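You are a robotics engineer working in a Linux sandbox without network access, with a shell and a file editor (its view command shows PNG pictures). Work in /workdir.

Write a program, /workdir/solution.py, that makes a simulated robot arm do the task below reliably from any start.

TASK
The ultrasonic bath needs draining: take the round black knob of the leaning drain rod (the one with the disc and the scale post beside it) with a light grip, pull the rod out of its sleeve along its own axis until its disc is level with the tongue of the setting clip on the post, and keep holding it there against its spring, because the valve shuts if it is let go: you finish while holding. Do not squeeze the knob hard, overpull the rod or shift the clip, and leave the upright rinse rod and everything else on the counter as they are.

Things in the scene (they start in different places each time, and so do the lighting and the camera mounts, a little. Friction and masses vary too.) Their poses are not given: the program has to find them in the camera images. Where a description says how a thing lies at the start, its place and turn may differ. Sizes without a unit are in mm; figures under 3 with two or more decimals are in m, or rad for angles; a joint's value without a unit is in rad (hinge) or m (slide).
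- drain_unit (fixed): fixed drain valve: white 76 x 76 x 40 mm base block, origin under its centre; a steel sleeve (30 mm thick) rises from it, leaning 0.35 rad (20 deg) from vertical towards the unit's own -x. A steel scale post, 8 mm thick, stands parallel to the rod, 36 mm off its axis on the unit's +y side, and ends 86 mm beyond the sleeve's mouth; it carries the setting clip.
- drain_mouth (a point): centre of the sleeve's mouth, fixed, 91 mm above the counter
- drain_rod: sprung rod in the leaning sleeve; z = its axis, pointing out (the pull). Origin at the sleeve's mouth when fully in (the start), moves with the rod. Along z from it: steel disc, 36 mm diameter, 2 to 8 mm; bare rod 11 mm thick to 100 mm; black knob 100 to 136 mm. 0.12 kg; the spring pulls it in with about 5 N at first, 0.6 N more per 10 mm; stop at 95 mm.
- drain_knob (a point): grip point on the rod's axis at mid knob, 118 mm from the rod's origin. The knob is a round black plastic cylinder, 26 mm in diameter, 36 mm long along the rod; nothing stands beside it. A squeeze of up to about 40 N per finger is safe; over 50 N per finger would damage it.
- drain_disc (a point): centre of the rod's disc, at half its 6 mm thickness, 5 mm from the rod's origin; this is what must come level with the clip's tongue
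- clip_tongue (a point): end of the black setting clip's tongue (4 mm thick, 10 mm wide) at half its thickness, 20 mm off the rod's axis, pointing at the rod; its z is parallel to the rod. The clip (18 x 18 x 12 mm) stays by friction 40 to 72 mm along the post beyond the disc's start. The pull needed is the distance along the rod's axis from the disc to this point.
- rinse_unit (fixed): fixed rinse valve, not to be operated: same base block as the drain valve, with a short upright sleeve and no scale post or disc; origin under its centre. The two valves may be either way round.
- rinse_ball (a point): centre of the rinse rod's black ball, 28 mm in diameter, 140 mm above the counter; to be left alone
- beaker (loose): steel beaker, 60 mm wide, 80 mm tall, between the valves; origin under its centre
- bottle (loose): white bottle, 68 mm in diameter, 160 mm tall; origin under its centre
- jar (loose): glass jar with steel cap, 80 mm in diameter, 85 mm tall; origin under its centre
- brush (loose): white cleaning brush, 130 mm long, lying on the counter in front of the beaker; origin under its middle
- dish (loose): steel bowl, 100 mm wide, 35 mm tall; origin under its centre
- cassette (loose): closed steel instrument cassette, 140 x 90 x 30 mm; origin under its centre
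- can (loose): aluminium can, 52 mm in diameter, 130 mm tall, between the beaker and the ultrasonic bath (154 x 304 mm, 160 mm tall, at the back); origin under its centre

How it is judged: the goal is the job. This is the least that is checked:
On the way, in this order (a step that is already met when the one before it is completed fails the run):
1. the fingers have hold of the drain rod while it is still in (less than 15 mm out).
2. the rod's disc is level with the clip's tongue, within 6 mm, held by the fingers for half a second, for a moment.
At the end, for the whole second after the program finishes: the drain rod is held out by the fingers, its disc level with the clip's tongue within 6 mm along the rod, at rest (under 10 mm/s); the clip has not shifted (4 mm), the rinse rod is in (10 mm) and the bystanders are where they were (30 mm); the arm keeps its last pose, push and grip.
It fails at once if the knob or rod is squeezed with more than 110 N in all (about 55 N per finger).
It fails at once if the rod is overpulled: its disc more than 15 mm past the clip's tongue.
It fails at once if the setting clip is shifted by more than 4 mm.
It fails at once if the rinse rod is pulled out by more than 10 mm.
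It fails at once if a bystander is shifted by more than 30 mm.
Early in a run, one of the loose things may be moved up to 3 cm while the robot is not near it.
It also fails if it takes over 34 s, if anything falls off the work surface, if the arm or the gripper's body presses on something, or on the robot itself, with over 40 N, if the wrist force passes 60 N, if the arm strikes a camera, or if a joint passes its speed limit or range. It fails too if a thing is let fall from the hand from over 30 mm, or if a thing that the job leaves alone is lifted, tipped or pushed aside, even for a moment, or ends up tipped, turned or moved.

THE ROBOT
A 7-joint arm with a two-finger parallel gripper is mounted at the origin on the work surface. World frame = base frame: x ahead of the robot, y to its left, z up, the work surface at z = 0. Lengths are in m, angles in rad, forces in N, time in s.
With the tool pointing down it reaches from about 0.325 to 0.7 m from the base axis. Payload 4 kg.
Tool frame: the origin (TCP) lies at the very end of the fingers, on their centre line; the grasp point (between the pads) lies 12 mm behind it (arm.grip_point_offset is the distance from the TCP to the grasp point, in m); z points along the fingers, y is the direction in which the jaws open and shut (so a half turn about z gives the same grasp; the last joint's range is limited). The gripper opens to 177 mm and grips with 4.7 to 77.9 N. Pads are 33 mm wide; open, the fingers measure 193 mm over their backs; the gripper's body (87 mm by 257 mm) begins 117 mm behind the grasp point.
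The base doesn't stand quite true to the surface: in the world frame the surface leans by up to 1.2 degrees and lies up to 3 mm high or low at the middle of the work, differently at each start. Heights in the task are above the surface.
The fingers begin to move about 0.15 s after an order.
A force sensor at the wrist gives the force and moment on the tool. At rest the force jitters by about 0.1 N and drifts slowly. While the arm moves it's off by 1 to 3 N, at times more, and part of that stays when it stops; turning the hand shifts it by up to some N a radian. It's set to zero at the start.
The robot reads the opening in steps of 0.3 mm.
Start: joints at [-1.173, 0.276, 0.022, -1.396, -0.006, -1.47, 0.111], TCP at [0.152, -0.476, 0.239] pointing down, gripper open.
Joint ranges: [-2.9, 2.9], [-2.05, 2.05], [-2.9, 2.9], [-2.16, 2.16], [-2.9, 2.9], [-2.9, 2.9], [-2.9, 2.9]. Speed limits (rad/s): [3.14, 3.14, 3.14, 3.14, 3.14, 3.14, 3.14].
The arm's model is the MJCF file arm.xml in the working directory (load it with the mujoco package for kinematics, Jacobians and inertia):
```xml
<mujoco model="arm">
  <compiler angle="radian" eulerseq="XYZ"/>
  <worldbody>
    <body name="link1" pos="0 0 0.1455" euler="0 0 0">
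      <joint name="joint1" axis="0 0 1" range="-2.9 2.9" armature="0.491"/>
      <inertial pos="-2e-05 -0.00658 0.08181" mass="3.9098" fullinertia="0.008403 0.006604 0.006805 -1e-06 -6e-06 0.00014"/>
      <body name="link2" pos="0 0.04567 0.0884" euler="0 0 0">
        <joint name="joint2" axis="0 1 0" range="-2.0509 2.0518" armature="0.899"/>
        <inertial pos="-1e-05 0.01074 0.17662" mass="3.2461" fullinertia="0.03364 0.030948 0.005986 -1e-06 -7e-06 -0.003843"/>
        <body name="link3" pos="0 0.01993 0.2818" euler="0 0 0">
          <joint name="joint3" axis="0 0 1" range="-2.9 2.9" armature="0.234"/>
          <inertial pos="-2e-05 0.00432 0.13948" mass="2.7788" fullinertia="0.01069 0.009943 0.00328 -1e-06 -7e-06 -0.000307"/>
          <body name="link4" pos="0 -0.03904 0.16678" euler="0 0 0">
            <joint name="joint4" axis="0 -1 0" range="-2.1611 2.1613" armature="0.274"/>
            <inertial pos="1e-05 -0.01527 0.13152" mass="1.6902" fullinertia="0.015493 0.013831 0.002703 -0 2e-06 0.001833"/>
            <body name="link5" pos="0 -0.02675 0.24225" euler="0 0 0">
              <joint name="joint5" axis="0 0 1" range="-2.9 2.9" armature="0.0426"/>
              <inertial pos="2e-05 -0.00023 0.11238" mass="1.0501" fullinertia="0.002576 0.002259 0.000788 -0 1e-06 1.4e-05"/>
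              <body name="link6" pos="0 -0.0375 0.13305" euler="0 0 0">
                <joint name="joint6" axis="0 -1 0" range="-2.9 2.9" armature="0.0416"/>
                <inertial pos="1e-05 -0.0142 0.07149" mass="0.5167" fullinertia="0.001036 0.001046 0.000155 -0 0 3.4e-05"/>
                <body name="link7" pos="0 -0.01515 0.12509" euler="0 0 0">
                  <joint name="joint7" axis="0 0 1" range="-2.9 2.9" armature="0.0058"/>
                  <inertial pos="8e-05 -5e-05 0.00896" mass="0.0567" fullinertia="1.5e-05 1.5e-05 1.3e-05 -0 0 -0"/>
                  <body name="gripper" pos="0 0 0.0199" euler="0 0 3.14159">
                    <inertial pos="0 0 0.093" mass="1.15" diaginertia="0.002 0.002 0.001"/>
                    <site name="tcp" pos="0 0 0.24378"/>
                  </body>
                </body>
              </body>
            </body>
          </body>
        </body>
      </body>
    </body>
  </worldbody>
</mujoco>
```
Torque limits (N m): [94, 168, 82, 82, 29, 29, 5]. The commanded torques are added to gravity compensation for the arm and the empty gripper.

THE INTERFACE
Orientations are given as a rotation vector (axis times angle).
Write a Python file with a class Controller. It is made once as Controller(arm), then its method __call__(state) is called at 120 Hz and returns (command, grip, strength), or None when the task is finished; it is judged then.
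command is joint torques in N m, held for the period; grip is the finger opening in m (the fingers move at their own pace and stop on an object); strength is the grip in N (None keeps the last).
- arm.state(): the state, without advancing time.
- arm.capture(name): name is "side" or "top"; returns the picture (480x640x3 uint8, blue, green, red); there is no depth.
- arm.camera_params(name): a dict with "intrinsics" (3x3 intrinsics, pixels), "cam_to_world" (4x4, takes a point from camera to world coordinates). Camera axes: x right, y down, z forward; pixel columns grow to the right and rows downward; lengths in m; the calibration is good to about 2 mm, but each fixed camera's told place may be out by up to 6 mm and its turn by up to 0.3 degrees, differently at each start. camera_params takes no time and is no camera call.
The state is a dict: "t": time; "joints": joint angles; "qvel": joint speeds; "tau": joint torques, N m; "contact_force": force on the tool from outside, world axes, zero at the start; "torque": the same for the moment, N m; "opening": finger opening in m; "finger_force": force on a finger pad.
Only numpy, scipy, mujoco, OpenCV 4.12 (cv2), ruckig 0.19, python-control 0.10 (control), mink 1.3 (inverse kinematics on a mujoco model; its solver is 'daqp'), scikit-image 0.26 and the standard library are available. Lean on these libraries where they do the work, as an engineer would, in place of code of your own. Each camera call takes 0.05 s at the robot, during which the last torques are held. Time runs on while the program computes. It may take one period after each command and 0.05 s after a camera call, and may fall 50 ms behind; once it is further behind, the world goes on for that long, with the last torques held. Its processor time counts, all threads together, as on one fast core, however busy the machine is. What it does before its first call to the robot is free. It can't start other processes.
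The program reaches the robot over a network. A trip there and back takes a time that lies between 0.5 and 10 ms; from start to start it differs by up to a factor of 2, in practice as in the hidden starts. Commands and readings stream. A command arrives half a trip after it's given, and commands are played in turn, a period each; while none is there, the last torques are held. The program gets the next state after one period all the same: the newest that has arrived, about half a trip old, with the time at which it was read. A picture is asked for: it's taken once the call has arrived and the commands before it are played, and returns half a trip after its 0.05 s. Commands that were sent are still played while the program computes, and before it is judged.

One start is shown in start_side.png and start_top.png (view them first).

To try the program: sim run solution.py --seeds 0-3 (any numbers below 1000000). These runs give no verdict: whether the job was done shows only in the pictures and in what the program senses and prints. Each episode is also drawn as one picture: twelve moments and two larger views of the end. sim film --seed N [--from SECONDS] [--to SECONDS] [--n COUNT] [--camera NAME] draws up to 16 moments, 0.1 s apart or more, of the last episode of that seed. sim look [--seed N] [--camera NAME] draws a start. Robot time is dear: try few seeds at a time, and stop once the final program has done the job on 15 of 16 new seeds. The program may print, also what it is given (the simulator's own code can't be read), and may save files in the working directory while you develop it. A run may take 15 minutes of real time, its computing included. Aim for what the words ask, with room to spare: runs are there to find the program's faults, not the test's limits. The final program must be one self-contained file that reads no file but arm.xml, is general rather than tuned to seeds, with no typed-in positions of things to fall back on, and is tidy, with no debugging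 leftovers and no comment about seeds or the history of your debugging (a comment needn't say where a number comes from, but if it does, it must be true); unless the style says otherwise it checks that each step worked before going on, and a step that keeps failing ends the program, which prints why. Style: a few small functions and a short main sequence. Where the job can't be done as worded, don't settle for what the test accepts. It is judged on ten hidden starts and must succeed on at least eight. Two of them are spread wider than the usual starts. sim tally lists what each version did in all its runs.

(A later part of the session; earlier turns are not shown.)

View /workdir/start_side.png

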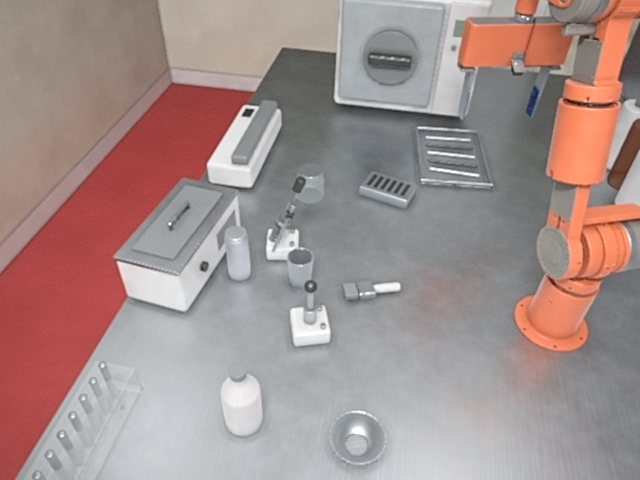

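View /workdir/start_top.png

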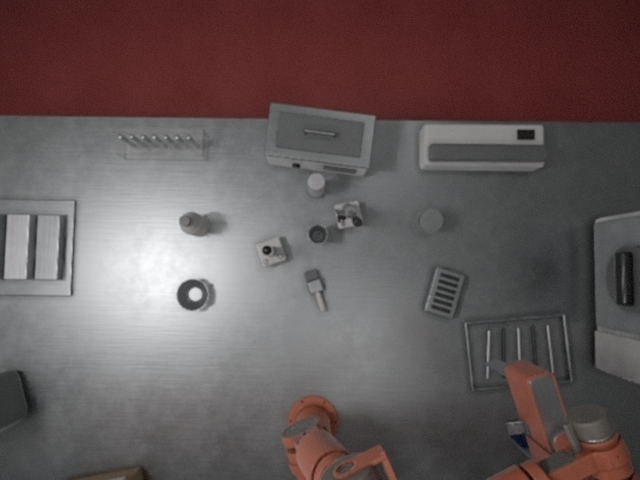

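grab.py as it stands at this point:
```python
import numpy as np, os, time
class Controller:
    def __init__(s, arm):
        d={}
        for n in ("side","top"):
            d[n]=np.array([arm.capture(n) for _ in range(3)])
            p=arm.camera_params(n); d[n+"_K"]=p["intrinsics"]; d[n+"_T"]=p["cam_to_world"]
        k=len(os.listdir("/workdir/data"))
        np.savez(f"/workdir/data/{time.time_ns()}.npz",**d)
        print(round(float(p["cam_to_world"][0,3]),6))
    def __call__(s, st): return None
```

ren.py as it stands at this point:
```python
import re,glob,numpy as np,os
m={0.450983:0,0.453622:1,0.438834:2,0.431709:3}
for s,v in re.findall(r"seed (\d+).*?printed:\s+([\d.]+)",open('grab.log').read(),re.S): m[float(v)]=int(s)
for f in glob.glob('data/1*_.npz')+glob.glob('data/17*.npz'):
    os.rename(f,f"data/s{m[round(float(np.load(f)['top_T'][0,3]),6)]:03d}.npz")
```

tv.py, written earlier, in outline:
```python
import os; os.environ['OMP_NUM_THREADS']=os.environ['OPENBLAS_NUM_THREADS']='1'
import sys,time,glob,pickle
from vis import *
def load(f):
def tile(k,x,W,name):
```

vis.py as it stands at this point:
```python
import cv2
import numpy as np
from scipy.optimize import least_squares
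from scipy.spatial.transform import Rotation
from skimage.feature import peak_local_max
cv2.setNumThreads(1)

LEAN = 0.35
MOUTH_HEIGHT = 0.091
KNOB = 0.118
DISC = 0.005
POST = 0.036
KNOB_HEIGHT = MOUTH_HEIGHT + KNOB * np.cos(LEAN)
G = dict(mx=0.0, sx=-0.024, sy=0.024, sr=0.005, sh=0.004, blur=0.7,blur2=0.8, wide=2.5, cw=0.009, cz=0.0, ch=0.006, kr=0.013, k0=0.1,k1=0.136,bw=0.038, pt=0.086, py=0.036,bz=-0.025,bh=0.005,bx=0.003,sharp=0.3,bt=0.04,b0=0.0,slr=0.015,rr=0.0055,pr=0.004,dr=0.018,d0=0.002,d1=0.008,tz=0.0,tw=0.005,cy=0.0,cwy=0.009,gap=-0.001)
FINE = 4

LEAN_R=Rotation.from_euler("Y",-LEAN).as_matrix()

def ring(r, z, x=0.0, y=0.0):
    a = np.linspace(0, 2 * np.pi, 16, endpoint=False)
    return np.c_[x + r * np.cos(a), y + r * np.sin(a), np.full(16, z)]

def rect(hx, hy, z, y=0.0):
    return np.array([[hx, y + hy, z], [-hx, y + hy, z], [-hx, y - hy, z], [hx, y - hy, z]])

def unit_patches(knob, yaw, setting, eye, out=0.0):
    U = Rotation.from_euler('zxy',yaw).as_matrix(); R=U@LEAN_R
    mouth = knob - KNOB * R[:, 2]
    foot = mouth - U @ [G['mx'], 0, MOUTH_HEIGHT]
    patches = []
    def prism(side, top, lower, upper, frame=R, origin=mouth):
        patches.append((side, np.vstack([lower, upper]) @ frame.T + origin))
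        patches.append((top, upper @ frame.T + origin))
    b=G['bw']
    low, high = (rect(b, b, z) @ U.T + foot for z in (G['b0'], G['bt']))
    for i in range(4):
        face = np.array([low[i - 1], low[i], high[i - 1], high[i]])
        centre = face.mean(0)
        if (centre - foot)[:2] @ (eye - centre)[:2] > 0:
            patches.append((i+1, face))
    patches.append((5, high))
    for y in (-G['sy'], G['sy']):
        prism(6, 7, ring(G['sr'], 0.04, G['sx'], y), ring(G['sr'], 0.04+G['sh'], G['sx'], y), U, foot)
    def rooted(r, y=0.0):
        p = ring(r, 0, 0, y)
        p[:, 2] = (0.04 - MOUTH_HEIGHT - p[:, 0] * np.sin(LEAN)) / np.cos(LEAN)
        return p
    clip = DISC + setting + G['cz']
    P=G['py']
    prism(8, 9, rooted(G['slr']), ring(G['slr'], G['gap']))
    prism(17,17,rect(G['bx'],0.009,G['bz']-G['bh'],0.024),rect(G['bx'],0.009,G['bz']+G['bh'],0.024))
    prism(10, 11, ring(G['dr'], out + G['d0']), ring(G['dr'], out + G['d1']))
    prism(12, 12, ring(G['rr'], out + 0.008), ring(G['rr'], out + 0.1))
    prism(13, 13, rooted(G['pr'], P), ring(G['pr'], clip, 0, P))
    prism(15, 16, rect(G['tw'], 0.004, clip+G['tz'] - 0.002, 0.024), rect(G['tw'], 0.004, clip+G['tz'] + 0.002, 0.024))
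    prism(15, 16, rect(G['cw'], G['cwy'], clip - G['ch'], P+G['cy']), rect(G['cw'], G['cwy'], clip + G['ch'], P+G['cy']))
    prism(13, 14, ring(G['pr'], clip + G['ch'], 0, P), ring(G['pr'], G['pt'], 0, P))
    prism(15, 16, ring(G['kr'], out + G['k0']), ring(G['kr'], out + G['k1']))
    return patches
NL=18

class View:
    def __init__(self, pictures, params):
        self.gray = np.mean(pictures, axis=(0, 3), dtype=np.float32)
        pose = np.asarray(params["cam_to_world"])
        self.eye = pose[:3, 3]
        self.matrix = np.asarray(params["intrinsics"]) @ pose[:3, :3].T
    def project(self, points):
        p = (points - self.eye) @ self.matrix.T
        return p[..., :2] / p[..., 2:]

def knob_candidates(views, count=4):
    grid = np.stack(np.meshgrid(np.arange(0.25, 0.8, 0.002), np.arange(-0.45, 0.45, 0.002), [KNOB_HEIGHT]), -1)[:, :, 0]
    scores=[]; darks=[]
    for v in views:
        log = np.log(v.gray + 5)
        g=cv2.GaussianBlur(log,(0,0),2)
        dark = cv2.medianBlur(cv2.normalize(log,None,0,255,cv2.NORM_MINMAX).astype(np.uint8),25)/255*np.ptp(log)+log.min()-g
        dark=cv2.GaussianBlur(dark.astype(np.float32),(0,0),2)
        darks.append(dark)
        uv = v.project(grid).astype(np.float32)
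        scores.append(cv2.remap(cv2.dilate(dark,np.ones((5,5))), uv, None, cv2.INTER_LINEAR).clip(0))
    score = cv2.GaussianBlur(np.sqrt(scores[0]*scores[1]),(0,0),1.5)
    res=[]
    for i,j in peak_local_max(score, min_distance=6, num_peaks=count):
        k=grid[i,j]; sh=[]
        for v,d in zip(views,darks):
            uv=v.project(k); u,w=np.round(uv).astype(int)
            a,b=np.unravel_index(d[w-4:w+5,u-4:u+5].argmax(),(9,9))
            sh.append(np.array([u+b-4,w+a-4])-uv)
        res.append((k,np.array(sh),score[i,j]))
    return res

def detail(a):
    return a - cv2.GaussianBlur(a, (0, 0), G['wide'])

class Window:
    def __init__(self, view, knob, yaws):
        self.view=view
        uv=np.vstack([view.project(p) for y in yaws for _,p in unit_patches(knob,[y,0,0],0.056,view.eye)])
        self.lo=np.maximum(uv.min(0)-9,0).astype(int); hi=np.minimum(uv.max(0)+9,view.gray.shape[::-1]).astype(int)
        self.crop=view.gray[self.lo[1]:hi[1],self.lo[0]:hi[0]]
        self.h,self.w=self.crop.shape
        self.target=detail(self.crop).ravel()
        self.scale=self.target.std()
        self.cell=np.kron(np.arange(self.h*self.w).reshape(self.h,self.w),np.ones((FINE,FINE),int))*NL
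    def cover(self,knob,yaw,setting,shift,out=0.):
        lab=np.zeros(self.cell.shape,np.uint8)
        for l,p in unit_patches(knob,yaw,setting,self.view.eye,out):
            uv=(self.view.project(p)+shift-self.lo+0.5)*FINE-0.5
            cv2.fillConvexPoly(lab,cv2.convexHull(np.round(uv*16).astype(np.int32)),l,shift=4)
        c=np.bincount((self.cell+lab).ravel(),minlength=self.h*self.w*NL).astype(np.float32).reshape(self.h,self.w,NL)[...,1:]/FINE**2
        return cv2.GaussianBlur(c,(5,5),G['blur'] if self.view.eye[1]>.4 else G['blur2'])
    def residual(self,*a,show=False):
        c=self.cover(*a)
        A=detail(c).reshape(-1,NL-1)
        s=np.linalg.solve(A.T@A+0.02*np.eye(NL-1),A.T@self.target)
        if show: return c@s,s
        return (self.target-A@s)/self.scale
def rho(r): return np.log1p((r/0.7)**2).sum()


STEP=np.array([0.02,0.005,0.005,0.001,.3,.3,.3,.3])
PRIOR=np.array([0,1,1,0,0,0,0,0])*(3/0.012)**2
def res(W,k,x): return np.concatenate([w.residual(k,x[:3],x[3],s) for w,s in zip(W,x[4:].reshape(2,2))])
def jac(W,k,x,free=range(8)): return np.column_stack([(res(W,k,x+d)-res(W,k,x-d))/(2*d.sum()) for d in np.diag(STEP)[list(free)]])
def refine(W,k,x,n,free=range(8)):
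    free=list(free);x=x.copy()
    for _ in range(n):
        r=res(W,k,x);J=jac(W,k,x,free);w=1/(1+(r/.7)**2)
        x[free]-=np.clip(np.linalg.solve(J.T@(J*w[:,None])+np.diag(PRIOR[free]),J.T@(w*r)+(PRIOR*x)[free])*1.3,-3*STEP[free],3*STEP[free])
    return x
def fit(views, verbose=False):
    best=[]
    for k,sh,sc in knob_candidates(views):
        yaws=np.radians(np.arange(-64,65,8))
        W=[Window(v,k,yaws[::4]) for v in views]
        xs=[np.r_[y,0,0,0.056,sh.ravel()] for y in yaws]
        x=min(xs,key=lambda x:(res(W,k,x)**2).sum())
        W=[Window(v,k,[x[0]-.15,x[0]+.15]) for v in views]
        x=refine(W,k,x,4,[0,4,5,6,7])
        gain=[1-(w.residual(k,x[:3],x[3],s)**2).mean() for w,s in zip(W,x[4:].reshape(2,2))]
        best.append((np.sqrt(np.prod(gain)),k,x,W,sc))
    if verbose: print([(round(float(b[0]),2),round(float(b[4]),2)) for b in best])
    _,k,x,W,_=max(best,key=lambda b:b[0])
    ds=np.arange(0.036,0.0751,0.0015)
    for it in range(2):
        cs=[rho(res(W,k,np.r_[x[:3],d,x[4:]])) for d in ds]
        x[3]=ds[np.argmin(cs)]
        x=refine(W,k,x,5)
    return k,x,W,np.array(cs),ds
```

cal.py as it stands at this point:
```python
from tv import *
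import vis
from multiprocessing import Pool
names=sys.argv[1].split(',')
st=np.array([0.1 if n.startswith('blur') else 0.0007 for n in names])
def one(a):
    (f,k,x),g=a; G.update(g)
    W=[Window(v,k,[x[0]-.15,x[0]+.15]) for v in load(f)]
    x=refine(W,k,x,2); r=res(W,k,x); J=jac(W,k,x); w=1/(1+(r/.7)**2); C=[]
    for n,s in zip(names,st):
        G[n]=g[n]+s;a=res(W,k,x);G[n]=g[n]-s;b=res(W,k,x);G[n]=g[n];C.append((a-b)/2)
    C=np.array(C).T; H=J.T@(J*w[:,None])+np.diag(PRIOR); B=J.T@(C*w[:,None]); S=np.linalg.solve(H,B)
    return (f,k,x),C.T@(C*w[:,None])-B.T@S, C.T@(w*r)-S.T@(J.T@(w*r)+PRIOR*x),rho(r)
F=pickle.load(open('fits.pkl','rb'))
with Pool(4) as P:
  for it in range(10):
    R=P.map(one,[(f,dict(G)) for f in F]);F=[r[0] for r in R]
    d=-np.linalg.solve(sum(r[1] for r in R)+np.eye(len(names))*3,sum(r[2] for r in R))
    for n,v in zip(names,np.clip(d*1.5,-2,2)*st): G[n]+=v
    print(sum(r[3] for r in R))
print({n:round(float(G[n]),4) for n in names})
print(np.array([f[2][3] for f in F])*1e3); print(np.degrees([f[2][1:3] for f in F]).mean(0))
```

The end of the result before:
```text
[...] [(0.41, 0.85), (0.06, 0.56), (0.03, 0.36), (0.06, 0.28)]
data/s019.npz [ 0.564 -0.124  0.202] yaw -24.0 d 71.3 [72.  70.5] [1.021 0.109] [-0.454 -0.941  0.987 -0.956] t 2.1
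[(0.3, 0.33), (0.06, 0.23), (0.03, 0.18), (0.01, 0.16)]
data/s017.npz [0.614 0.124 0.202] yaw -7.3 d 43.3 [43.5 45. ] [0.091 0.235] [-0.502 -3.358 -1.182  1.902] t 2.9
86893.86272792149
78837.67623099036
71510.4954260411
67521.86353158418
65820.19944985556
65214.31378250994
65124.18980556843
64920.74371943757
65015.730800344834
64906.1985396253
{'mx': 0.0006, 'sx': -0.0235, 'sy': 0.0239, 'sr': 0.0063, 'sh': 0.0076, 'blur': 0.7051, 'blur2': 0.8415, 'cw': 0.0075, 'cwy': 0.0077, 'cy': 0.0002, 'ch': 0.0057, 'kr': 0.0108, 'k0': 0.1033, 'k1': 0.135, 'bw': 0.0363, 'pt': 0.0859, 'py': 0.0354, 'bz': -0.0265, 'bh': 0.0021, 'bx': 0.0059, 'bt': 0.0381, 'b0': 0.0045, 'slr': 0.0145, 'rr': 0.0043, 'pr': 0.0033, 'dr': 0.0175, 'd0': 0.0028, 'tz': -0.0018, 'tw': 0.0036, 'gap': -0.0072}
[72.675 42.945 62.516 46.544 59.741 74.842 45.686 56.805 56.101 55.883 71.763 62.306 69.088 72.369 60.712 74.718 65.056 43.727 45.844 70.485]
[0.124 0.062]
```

```bash
cd /workdir; sed -i 's/self.crop=view.gray\[self.lo\[1\]:hi\[1\],self.lo\[0\]:hi\[0\]\]/self.crop=(view.gray[self.lo[1]:hi[1],self.lo[0]:hi[0]]\/128)**G["gamma"]*128/; s/^G = dict(/G = dict(gamma=float(__import__("os").environ.get("GAM",1)),/' vis.py
sed -i 's/for it in range(10)/for it in range(9)/; s/    print(sum(r\[3\] for r in R))/  print(sum(r[3] for r in R))/' cal.py
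for g in 0.6 2.2; do GAM=$g python cal.py mx,sx,sy,sr,sh,blur,blur2,cw,cwy,cy,ch,kr,k0,k1,bw,pt,py,bz,bh,bx,bt,b0,slr,rr,pr,dr,d0,tz,tw,gap; done
python - <<'E'
import cv2,numpy as np
a=np.zeros((60,60),np.uint8);cv2.fillConvexPoly(a,(np.array([[10.3,10.3],[40.3,12.3],[38.3,42.3],[8.3,40.3]])*16).astype(np.int32),1,shift=4);print(a.sum(),904,np.argwhere(a).mean(0))
D=np.load('data/s012.npz');g=D['side'].mean((0,3));np.set_printoptions(linewidth=200);print(g[135:158,304:324].astype(int))
E
```

```text
63942.50669369372
{'mx': 0.0006, 'sx': -0.0235, 'sy': 0.0239, 'sr': 0.0063, 'sh': 0.0076, 'blur': 0.7035, 'blur2': 0.8389, 'cw': 0.0073, 'cwy': 0.0076, 'cy': 0.0003, 'ch': 0.0058, 'kr': 0.0106, 'k0': 0.1033, 'k1': 0.1352, 'bw': 0.0364, 'pt': 0.0857, 'py': 0.0354, 'bz': -0.0265, 'bh': 0.0025, 'bx': 0.0056, 'bt': 0.0382, 'b0': 0.0047, 'slr': 0.0144, 'rr': 0.0041, 'pr': 0.0033, 'dr': 0.0175, 'd0': 0.0024, 'tz': -0.0018, 'tw': 0.0034, 'gap': -0.007}
[72.531 43.193 62.27  46.368 60.127 74.441 45.588 57.341 56.215 56.16  71.902 61.972 69.689 72.707 61.04  74.393 65.633 43.129 45.804 70.595]
[0.158 0.085]
64663.64794622787
{'mx': 0.0005, 'sx': -0.0237, 'sy': 0.0238, 'sr': 0.0066, 'sh': 0.0074, 'blur': 0.7028, 'blur2': 0.8147, 'cw': 0.0079, 'cwy': 0.008, 'cy': 0.0001, 'ch': 0.0061, 'kr': 0.0113, 'k0': 0.1033, 'k1': 0.1346, 'bw': 0.0362, 'pt': 0.0866, 'py': 0.0358, 'bz': -0.0272, 'bh': 0.0038, 'bx': 0.0063, 'bt': 0.0377, 'b0': 0.0047, 'slr': 0.0148, 'rr': 0.0048, 'pr': 0.0034, 'dr': 0.0175, 'd0': 0.0017, 'tz': -0.0013, 'tw': 0.0042, 'gap': -0.0068}
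[73.425 42.403 62.696 45.449 60.273 75.855 45.364 56.917 56.657 55.438 72.349 62.303 68.571 72.478 60.89  73.962 65.543 43.322 45.28  70.815]
[0.093 0.068]
965 904 [26.27357513 24.24041451]
[[181 180 179 180 181 182 185 186 186 187 187 188 186 184 185 185 185 185 185 184]
 [182 180 182 180 183 184 186 188 191 192 191 190 188 186 184 183 184 184 184 185]
 [180 180 181 181 183 187 189 191 187 186 186 189 193 190 187 185 184 184 185 185]
 [182 184 184 186 188 185 177 164 151 141 144 157 178 188 190 189 185 187 188 185]
 [184 183 188 190 190 172 139 113  97  83  80  97 131 169 191 194 192 189 187 187]
 [185 185 189 194 185 143  91  80  78  68  66  64  77 125 181 196 196 192 189 186]
 [185 186 191 196 170 107  55  65  76  80  74  70  58  86 163 194 195 192 189 186]
 [185 190 194 193 149  67  18  36  62  66  72  69  50  60 138 186 195 192 188 187]
 [190 192 198 192 134  45   1  26  40  53  56  47  32  48 129 184 196 190 187 188]
 [191 196 202 179 112  30   2  15  22  32  32  29  20  74 157 192 195 191 188 189]
 [193 200 194 152  74  16  11  18  26  25  26  15  24 100 179 197 194 190 188 189]
 [195 198 175 113  39   8   9  28  25  30  24  15  48 131 189 198 193 188 189 189]
 [193 195 153  72  12  16  25  27  32  31  21  27  87 166 198 198 191 189 189 190]
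 [193 193 140  52   2  19  18  28  28  21  21  50 127 187 201 196 190 187 188 189]
 [196 195 141  49   3  14  26  26  25  23  19  79 166 200 200 195 192 192 190 192]
 [195 196 148  58   4  11  22  23  18  16  30 109 188 205 204 202 200 199 198 198]
 [194 197 166 100  29  12  12  13  10  18  66 145 203 213 210 212 212 210 208 211]
 [194 199 193 146  68  23  10  19  29  70 135 193 215 217 216 217 216 214 217 217]
 [195 201 195 149  79  40  50  89 119 156 194 214 218 218 217 216 215 216 218 219]
 [198 200 179 120  67  61 110 181 205 212 218 218 218 217 214 215 216 218 218 217]
 [200 200 159  87  59  81 153 213 227 223 219 218 217 216 215 215 218 219 217 214]
 [202 195 144  72  51 107 186 221 224 219 216 216 215 216 216 218 220 217 215 215]
 [200 176 114  66  61 122 202 224 220 217 216 216 216 218 219 220 219 216 215 216]]
```

```bash
cd /workdir; sim look --seed 8 --camera side; sim film --seed 8 --n 2; ls -la pics; python -c "
import cv2,glob
for f in glob.glob('pics/*'): print(f,cv2.imread(f).shape)"; tail -5 grab.log
```

View /workdir/pics/look_1.png

```text
picture: /workdir/pics/look_2.png
picture: /workdir/pics/part_0_8.png
total 1388
drwxr-xr-x 2 agent agent   4096 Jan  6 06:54 .
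drwxr-xr-x 5 agent agent   4096 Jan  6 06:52 ..
-rw-r--r-- 1 agent agent 395283 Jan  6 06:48 look_1.png
-rw-r--r-- 1 agent agent 438026 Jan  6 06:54 look_2.png
-rw-r--r-- 1 agent agent 575158 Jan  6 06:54 part_0_8.png
pics/part_0_8.png (450, 1200, 3)
pics/look_1.png (480, 640, 3)
pics/look_2.png (480, 640, 3)
seed 19: ran (1.61 s)
  peaks (forces smoothed over 0.04 s; joint_speed as a share of its limit): {'wrist_N': 2.21, 'joint_speed': 0.01}
  printed:
    0.451351
16 run
```

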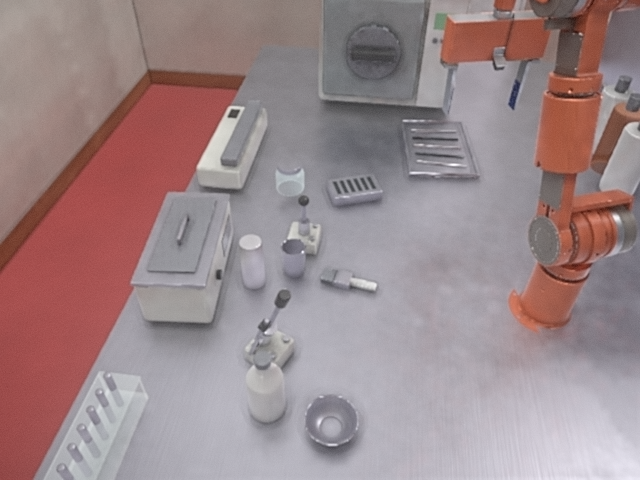

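View /workdir/pics/part_0_8.png

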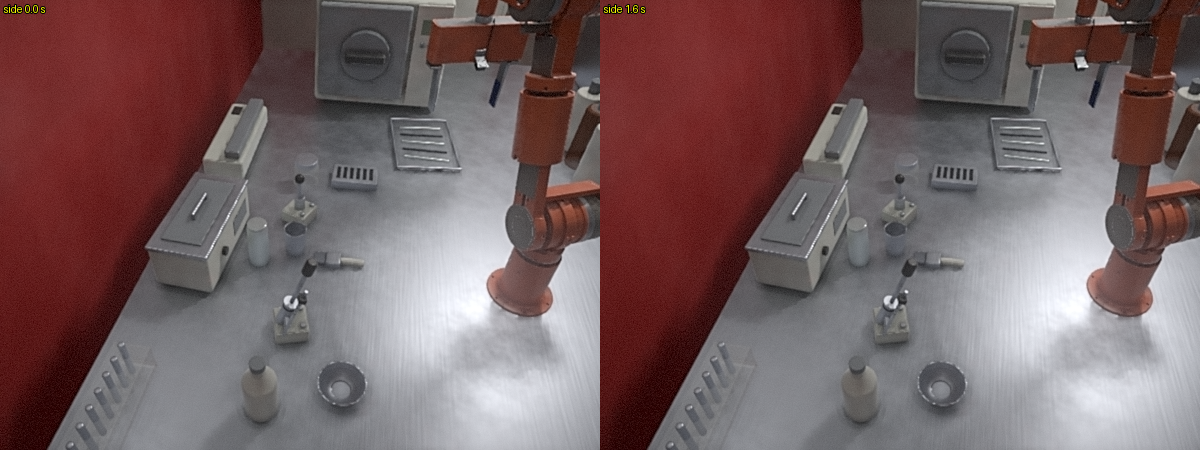

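```bash
cd /workdir; sim run grab.py --seeds 20-49 > grab.log; python ren.py
python - <<'E'
s=open('vis.py').read()
s=s.replace("FINE = 4","G.update({'mx': 0.0006, 'sx': -0.0235, 'sy': 0.0239, 'sr': 0.0063, 'sh': 0.0076, 'blur': 0.7051, 'blur2': 0.8415, 'cw': 0.0075, 'cwy': 0.0077, 'cy': 0.0002, 'ch': 0.0057, 'kr': 0.0108, 'k0': 0.1033, 'k1': 0.135, 'bw': 0.0363, 'pt': 0.0859, 'py': 0.0354, 'bz': -0.0265, 'bh': 0.0021, 'bx': 0.0059, 'bt': 0.0381, 'b0': 0.0045, 'slr': 0.0145, 'rr': 0.0043, 'pr': 0.0033, 'dr': 0.0175, 'd0': 0.0028, 'tz': -0.0018, 'tw': 0.0036, 'gap': -0.0072})\nFINE = 4")
s=s.replace("0.036,0.0751","0.036,0.0801")
open('vis.py','w').write(s)
E
python tv.py | paste - - | sort -k9 | cut -c1-200
cat > scan.py <<'E'
from tv import *
from multiprocessing import Pool
n=sys.argv[1]; vals=np.linspace(*map(float,sys.argv[2:4]),13)
def one(a):
    f,k,x=a; W=[Window(v,k,[x[0]-.15,x[0]+.15]) for v in load(f)]; o=[]
    for v in vals:
        G[n]=v; o.append([rho(w.residual(k,x[:3],x[3],s)) for w,s in zip(W,x[4:].reshape(2,2))])
    return o
F=pickle.load(open('fits.pkl','rb'))
R=np.array(Pool(4).map(one,F)).sum(0); print(np.c_[vals*1e3,R-R.min(0)]); print(np.sort([f[2][3] for f in F])*1e3)
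E
python scan.py tz -0.008 0.004
```

```text
[(0.19, 0.36), (0.02, 0.26), (0.06, 0.2), (0.03, 0.19)]	data/s000.npz [0.638 0.042 0.202] yaw -28.4 d 72.3 [72.  79.5] [ 0.492 -0.161] [ 2.263  1.607 -0.438 -0.876] t 3.1
[(0.37, 0.55), (0.1, 0.38), (0.06, 0.3), (0.11, 0.3)]	data/s001.npz [ 0.554 -0.102  0.202] yaw 25.9 d 42.8 [42.  43.5] [-0.15   0.969] [ 0.213 -1.537 -0.535  1.659] t 3.1
[(0.45, 0.57), (0.11, 0.27), (0.09, 0.26), (0.06, 0.26)]	data/s002.npz [0.496 0.248 0.202] yaw -22.9 d 62.6 [61.5 64.5] [ 0.837 -0.297] [-0.254 -1.219  1.784 -0.159] t 3.0
[(0.21, 0.44), (0.01, 0.35), (0.16, 0.26), (0.04, 0.25)]	data/s003.npz [ 0.47  -0.252  0.202] yaw 4.5 d 46.0 [46.5 46.5] [-0.297 -0.987] [-0.953  1.533  2.827  2.923] t 3.0
[(0.32, 0.49), (0.08, 0.38), (0.08, 0.23), (0.08, 0.22)]	data/s004.npz [0.552 0.234 0.202] yaw -23.5 d 61.5 [61.5 61.5] [0.354 0.708] [ 2.094 -2.252  1.488  0.62 ] t 3.1
[(0.58, 0.32), (0.07, 0.23), (0.14, 0.22), (0.08, 0.2)]	data/s005.npz [ 0.584 -0.18   0.202] yaw -12.2 d 74.7 [75. 75.] [0.511 0.124] [-0.587  2.064  0.217  0.29 ] t 2.8
[(0.43, 0.52), (0.05, 0.28), (0.07, 0.2), (0.04, 0.19)]	data/s006.npz [0.52  0.062 0.202] yaw -6.7 d 45.5 [45. 45.] [0.141 0.47 ] [1.532 0.072 0.372 1.937] t 3.1
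[(0.21, 0.37), (0.13, 0.34), (0.07, 0.21), (0.03, 0.2)]	data/s007.npz [ 0.468 -0.082  0.202] yaw -15.4 d 57.4 [58.5 52.5] [ 0.196 -0.43 ] [-1.393  0.547  2.012 -0.448] t 3.2
[(0.33, 0.51), (0.07, 0.31), (0.08, 0.18), (0.04, 0.18)]	data/s008.npz [0.496 0.19  0.202] yaw 16.5 d 61.0 [61.5 58.5] [-0.151  0.556] [ 1.148 -1.132  1.394 -0.16 ] t 3.2
[(0.6, 0.53), (0.15, 0.45), (0.09, 0.18), (0.04, 0.17)]	data/s009.npz [ 0.478 -0.054  0.202] yaw 16.2 d 55.8 [55.5 55.5] [-0.672  0.793] [ 0.266  3.135  0.528 -0.964] t 3.1
[(0.35, 0.28), (0.04, 0.21), (0.05, 0.19), (0.04, 0.19)]	data/s010.npz [0.518 0.204 0.202] yaw -20.3 d 71.7 [72.  73.5] [0.419 0.706] [1.354 2.381 0.142 0.346] t 3.2
[(0.53, 0.43), (0.03, 0.25), (0.08, 0.22), (0.04, 0.18)]	data/s011.npz [0.534 0.068 0.202] yaw -26.8 d 62.1 [61.5 61.5] [-0.373 -0.144] [-1.879 -0.984  1.348  2.553] t 3.0
[(0.44, 0.89), (0.07, 0.51), (0.06, 0.44), (0.06, 0.31)]	data/s012.npz [ 0.606 -0.212  0.202] yaw -17.9 d 69.2 [69.  70.5] [-0.141 -0.27 ] [-1.103 -2.6   -0.023  0.655] t 2.9
[(0.34, 0.55), (0.06, 0.29), (0.07, 0.22), (0.06, 0.21)]	data/s013.npz [ 0.452 -0.154  0.202] yaw -13.2 d 72.4 [72. 72.] [0.143 0.792] [ 1.237 -1.607 -0.545 -2.64 ] t 3.0
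[(0.51, 0.9), (0.06, 0.43), (0.11, 0.43), (0.07, 0.41)]	data/s014.npz [ 0.624 -0.174  0.202] yaw 20.4 d 60.7 [60.  61.5] [-0.324 -0.223] [-1.271 -1.375 -0.507  0.517] t 2.8
[(0.33, 0.57), (0.06, 0.48), (0.11, 0.39), (0.07, 0.36)]	data/s015.npz [0.564 0.168 0.202] yaw -25.4 d 74.7 [75. 75.] [0.506 0.098] [ 1.54  -1.029  2.363 -0.474] t 3.1
[(0.46, 0.89), (0.1, 0.41), (0.06, 0.3), (0.08, 0.29)]	data/s016.npz [ 0.598 -0.188  0.202] yaw -8.4 d 65.2 [64.5 64.5] [-0.306  0.086] [-0.563 -1.946  0.66   2.551] t 2.9
[(0.48, 0.33), (0.04, 0.23), (0.04, 0.18), (0.02, 0.16)]	data/s017.npz [0.614 0.124 0.202] yaw -7.7 d 43.4 [43.5 43.5] [ 0.869 -0.276] [ 0.398 -3.583 -0.842  1.973] t 3.1
[(0.51, 0.48), (0.03, 0.28), (0.12, 0.24), (0.06, 0.24)]	data/s018.npz [ 0.49  -0.064  0.202] yaw -23.4 d 45.5 [46.5 37.5] [ 0.004 -0.837] [0.39  1.002 0.724 0.18 ] t 2.8
[(0.49, 0.85), (0.07, 0.56), (0.05, 0.36), (0.05, 0.28)]	data/s019.npz [ 0.564 -0.124  0.202] yaw -25.1 d 70.4 [70.5 67.5] [ 0.729 -0.38 ] [-0.125 -0.443  0.629 -0.36 ] t 2.8
[(0.43, 0.45), (0.17, 0.32), (0.03, 0.31), (0.06, 0.18)]	data/s020.npz [ 0.472 -0.306  0.202] yaw 2.3 d 56.4 [57.  55.5] [-0.536 -0.617] [ 0.044 -1.456  1.347  2.18 ] t 2.9
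[(0.15, 0.29), (0.02, 0.27), (0.07, 0.25), (0.04, 0.24)]	data/s021.npz [0.582 0.148 0.202] yaw -25.3 d 67.8 [69.  67.5] [0.084 0.513] [ 0.716  1.759  1.927 -2.948] t 3.1
[(0.47, 0.46), (0.16, 0.41), (0.03, 0.29), (0.02, 0.25)]	data/s022.npz [ 0.568 -0.004  0.202] yaw 9.0 d 59.9 [60. 63.] [-0.438  0.397] [-0.299  1.226  0.15  -0.349] t 3.1
[(0.33, 0.71), (0.06, 0.43), (0.06, 0.39), (0.08, 0.35)]	data/s023.npz [0.448 0.126 0.202] yaw -21.6 d 57.2 [57.  58.5] [-0.776 -0.169] [-0.413 -1.509  1.327 -0.653] t 3.0
[(0.36, 0.53), (0.04, 0.29), (0.12, 0.21), (0.03, 0.21)]	data/s024.npz [ 0.432 -0.09   0.202] yaw 0.7 d 69.3 [69. 69.] [ 0.4   -0.632] [-0.903 -2.805 -0.704  1.303] t 2.9
[(0.25, 0.47), (0.06, 0.35), (0.06, 0.3), (0.04, 0.29)]	data/s025.npz [0.59  0.106 0.202] yaw -7.8 d 47.5 [48. 48.] [-0.702  0.58 ] [-1.667  0.772  0.322  0.051] t 2.9
[(0.37, 0.39), (0.12, 0.32), (0.05, 0.25), (0.03, 0.23)]	data/s026.npz [0.572 0.122 0.202] yaw 12.2 d 48.6 [48. 51.] [-0.264  0.08 ] [0.421 0.486 1.559 3.414] t 3.1
[(0.34, 0.63), (0.06, 0.26), (0.05, 0.26), (0.08, 0.25)]	data/s027.npz [ 0.604 -0.02   0.202] yaw -9.6 d 72.3 [72. 78.] [ 0.437 -0.849] [ 1.439  0.318  0.728 -1.249] t 2.9
[(0.4, 0.69), (0.05, 0.49), (0.02, 0.31), (0.07, 0.27)]	data/s028.npz [0.588 0.224 0.202] yaw -26.6 d 66.9 [66.  67.5] [ 0.008 -0.467] [-0.342 -3.312  1.256 -0.317] t 3.0
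[(0.2, 0.61), (0.06, 0.3), (0.05, 0.28), (0.08, 0.27)]	data/s029.npz [0.398 0.264 0.202] yaw -13.2 d 46.8 [46.5 51. ] [-0.994  0.055] [-2.038  3.078  0.643 -2.144] t 3.3
[(0.47, 0.72), (0.05, 0.52), (0.04, 0.51), (0.03, 0.36)]	data/s030.npz [0.588 0.12  0.202] yaw 5.7 d 59.5 [60. 60.] [-0.082 -0.789] [-1.542 -1.517  1.431  1.611] t 3.0
[(0.63, 0.57), (0.05, 0.27), (0.1, 0.18), (0.1, 0.18)]	data/s031.npz [ 0.574 -0.308  0.202] yaw -0.5 d 52.2 [52.5 51. ] [-0.157 -1.156] [ 3.143 -0.784 -0.301 -0.8  ] t 2.7
[(0.61, 0.47), (0.0, 0.26), (0.11, 0.25), (0.05, 0.23)]	data/s032.npz [0.508 0.026 0.202] yaw -9.6 d 55.9 [55.5 57. ] [ 0.02  -0.385] [ 0.25  -2.231 -0.3    0.942] t 3.0
[(0.52, 0.47), (0.14, 0.24), (0.05, 0.19), (0.1, 0.19)]	data/s033.npz [ 0.49  -0.242  0.202] yaw -13.8 d 57.5 [57.  58.5] [-0.355  0.723] [0.707 0.995 0.43  0.59 ] t 2.6
[(0.26, 0.44), (0.08, 0.35), (0.07, 0.23), (0.04, 0.21)]	data/s034.npz [0.432 0.22  0.202] yaw 8.8 d 75.0 [75. 75.] [0.637 0.216] [ 0.805  0.903  3.757 -0.209] t 2.8
[(0.43, 0.49), (0.1, 0.38), (0.06, 0.23), (0.06, 0.18)]	data/s035.npz [ 0.41  -0.252  0.202] yaw 25.9 d 71.2 [70.5 72. ] [0.098 0.258] [ 0.367  1.366  1.349 -0.774] t 3.1
[(0.42, 0.49), (0.05, 0.31), (0.05, 0.3), (0.02, 0.26)]	data/s036.npz [0.488 0.158 0.202] yaw -5.1 d 45.5 [45.  46.5] [-0.276  0.854] [-0.795 -1.979  0.82  -0.203] t 3.1
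[(0.1, 0.43), (0.57, 0.34), (0.07, 0.21), (0.12, 0.2)]	data/s037.npz [ 0.58  -0.106  0.202] yaw 11.7 d 45.5 [46.5 45. ] [-0.897  0.082] [-0.019 -0.176 -0.811  0.033] t 3.0
[(0.51, 0.74), (0.09, 0.47), (0.07, 0.37), (0.01, 0.37)]	data/s038.npz [0.448 0.028 0.202] yaw 7.6 d 57.9 [57. 60.] [-0.738 -0.655] [ 0.712 -0.17   0.337 -1.706] t 2.9
[(0.38, 0.69), (0.07, 0.34), (0.03, 0.33), (0.1, 0.29)]	data/s039.npz [ 0.484 -0.07   0.202] yaw -10.7 d 63.3 [63.  64.5] [ 0.475 -0.24 ] [-1.165 -0.539  0.433  0.108] t 2.9
[(0.44, 0.41), (0.03, 0.21), (0.04, 0.2), (0.06, 0.2)]	data/s040.npz [ 0.546 -0.122  0.202] yaw -25.6 d 65.1 [64.5 66. ] [-0.151  0.843] [-0.711 -0.69   0.714  0.983] t 2.8
[(0.06, 0.37), (0.07, 0.36), (0.41, 0.31), (0.05, 0.31)]	data/s041.npz [0.628 0.062 0.202] yaw 18.3 d 61.5 [61.5 55.5] [-0.53   0.024] [-1.099 -5.019  0.14   1.252] t 3.1
[(0.4, 0.46), (0.04, 0.33), (0.08, 0.3), (0.05, 0.25)]	data/s042.npz [0.484 0.016 0.202] yaw 11.7 d 56.4 [57.  58.5] [ 0.206 -0.256] [-1.813  0.118 -0.249 -0.83 ] t 2.9
[(0.6, 0.5), (0.09, 0.37), (0.05, 0.23), (0.01, 0.23)]	data/s043.npz [0.52  0.124 0.202] yaw 19.4 d 55.5 [55.5 57. ] [-0.408 -0.404] [-0.651 -1.336 -1.163 -0.935] t 3.1
[(0.27, 0.37), (0.12, 0.33), (0.1, 0.22), (0.01, 0.19)]	data/s044.npz [0.54  0.096 0.202] yaw 26.9 d 60.9 [61.5 60. ] [-0.799 -0.872] [ 0.774  0.1   -0.323 -0.545] t 3.1
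[(0.51, 0.63), (0.03, 0.25), (0.01, 0.23), (0.11, 0.22)]	data/s045.npz [0.494 0.124 0.202] yaw 18.2 d 62.9 [63.  61.5] [-0.062  0.149] [-0.771  3.209  0.404 -1.132] t 3.1
[(0.6, 0.44), (0.18, 0.43), (0.09, 0.22), (0.05, 0.2)]	data/s046.npz [0.59  0.026 0.202] yaw 6.9 d 65.2 [64.5 61.5] [-0.668 -0.347] [-0.343  2.235  0.426  1.477] t 2.7
[(0.1, 0.59), (0.06, 0.28), (0.04, 0.25), (0.05, 0.24)]	data/s047.npz [0.68  0.21  0.202] yaw 28.9 d 38.3 [37.5 40.5] [-0.171 -0.045] [ 1.77   4.393  1.248 -4.263] t 3.2
[(0.49, 0.66), (0.06, 0.42), (0.08, 0.27), (0.05, 0.19)]	data/s048.npz [0.54  0.276 0.202] yaw 11.2 d 48.2 [48.  49.5] [-0.734 -0.089] [ 0.907  1.957  3.282 -0.618] t 3.1
[(0.32, 0.43), (0.05, 0.22), (0.04, 0.19), (0.05, 0.16)]	data/s049.npz [0.46  0.208 0.202] yaw 7.2 d 46.2 [46.5 48. ] [0.786 0.037] [ 0.122 -1.822  1.326 -0.53 ] t 3.2
[[ -8.    160.321 596.99 ]
 [ -7.    142.042 466.389]
 [ -6.    126.555 356.221]
 [ -5.    103.326 254.507]
 [ -4.     59.075 163.16 ]
 [ -3.      9.205  78.53 ]
 [ -2.      0.     31.917]
 [ -1.     54.598   0.   ]
 [  0.    157.894  23.79 ]
 [  1.    282.623  77.381]
 [  2.    431.914 170.289]
 [  3.    586.753 262.024]
 [  4.    754.659 367.403]]
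[38.306 42.774 43.373 45.471 45.497 45.532 45.533 45.99  46.19  46.784 47.492 48.158 48.563 52.213 55.5   55.752 55.883 56.384 56.412 57.217 57.403 57.53  57.86  59.517 59.87  60.679 60.939 60.987
 61.472 61.496 62.149 62.619 62.914 63.311 65.15  65.151 65.17  66.931 67.768 69.182 69.331 70.426 71.206 71.656 72.284 72.327 72.402 74.658 74.682 74.994]
```

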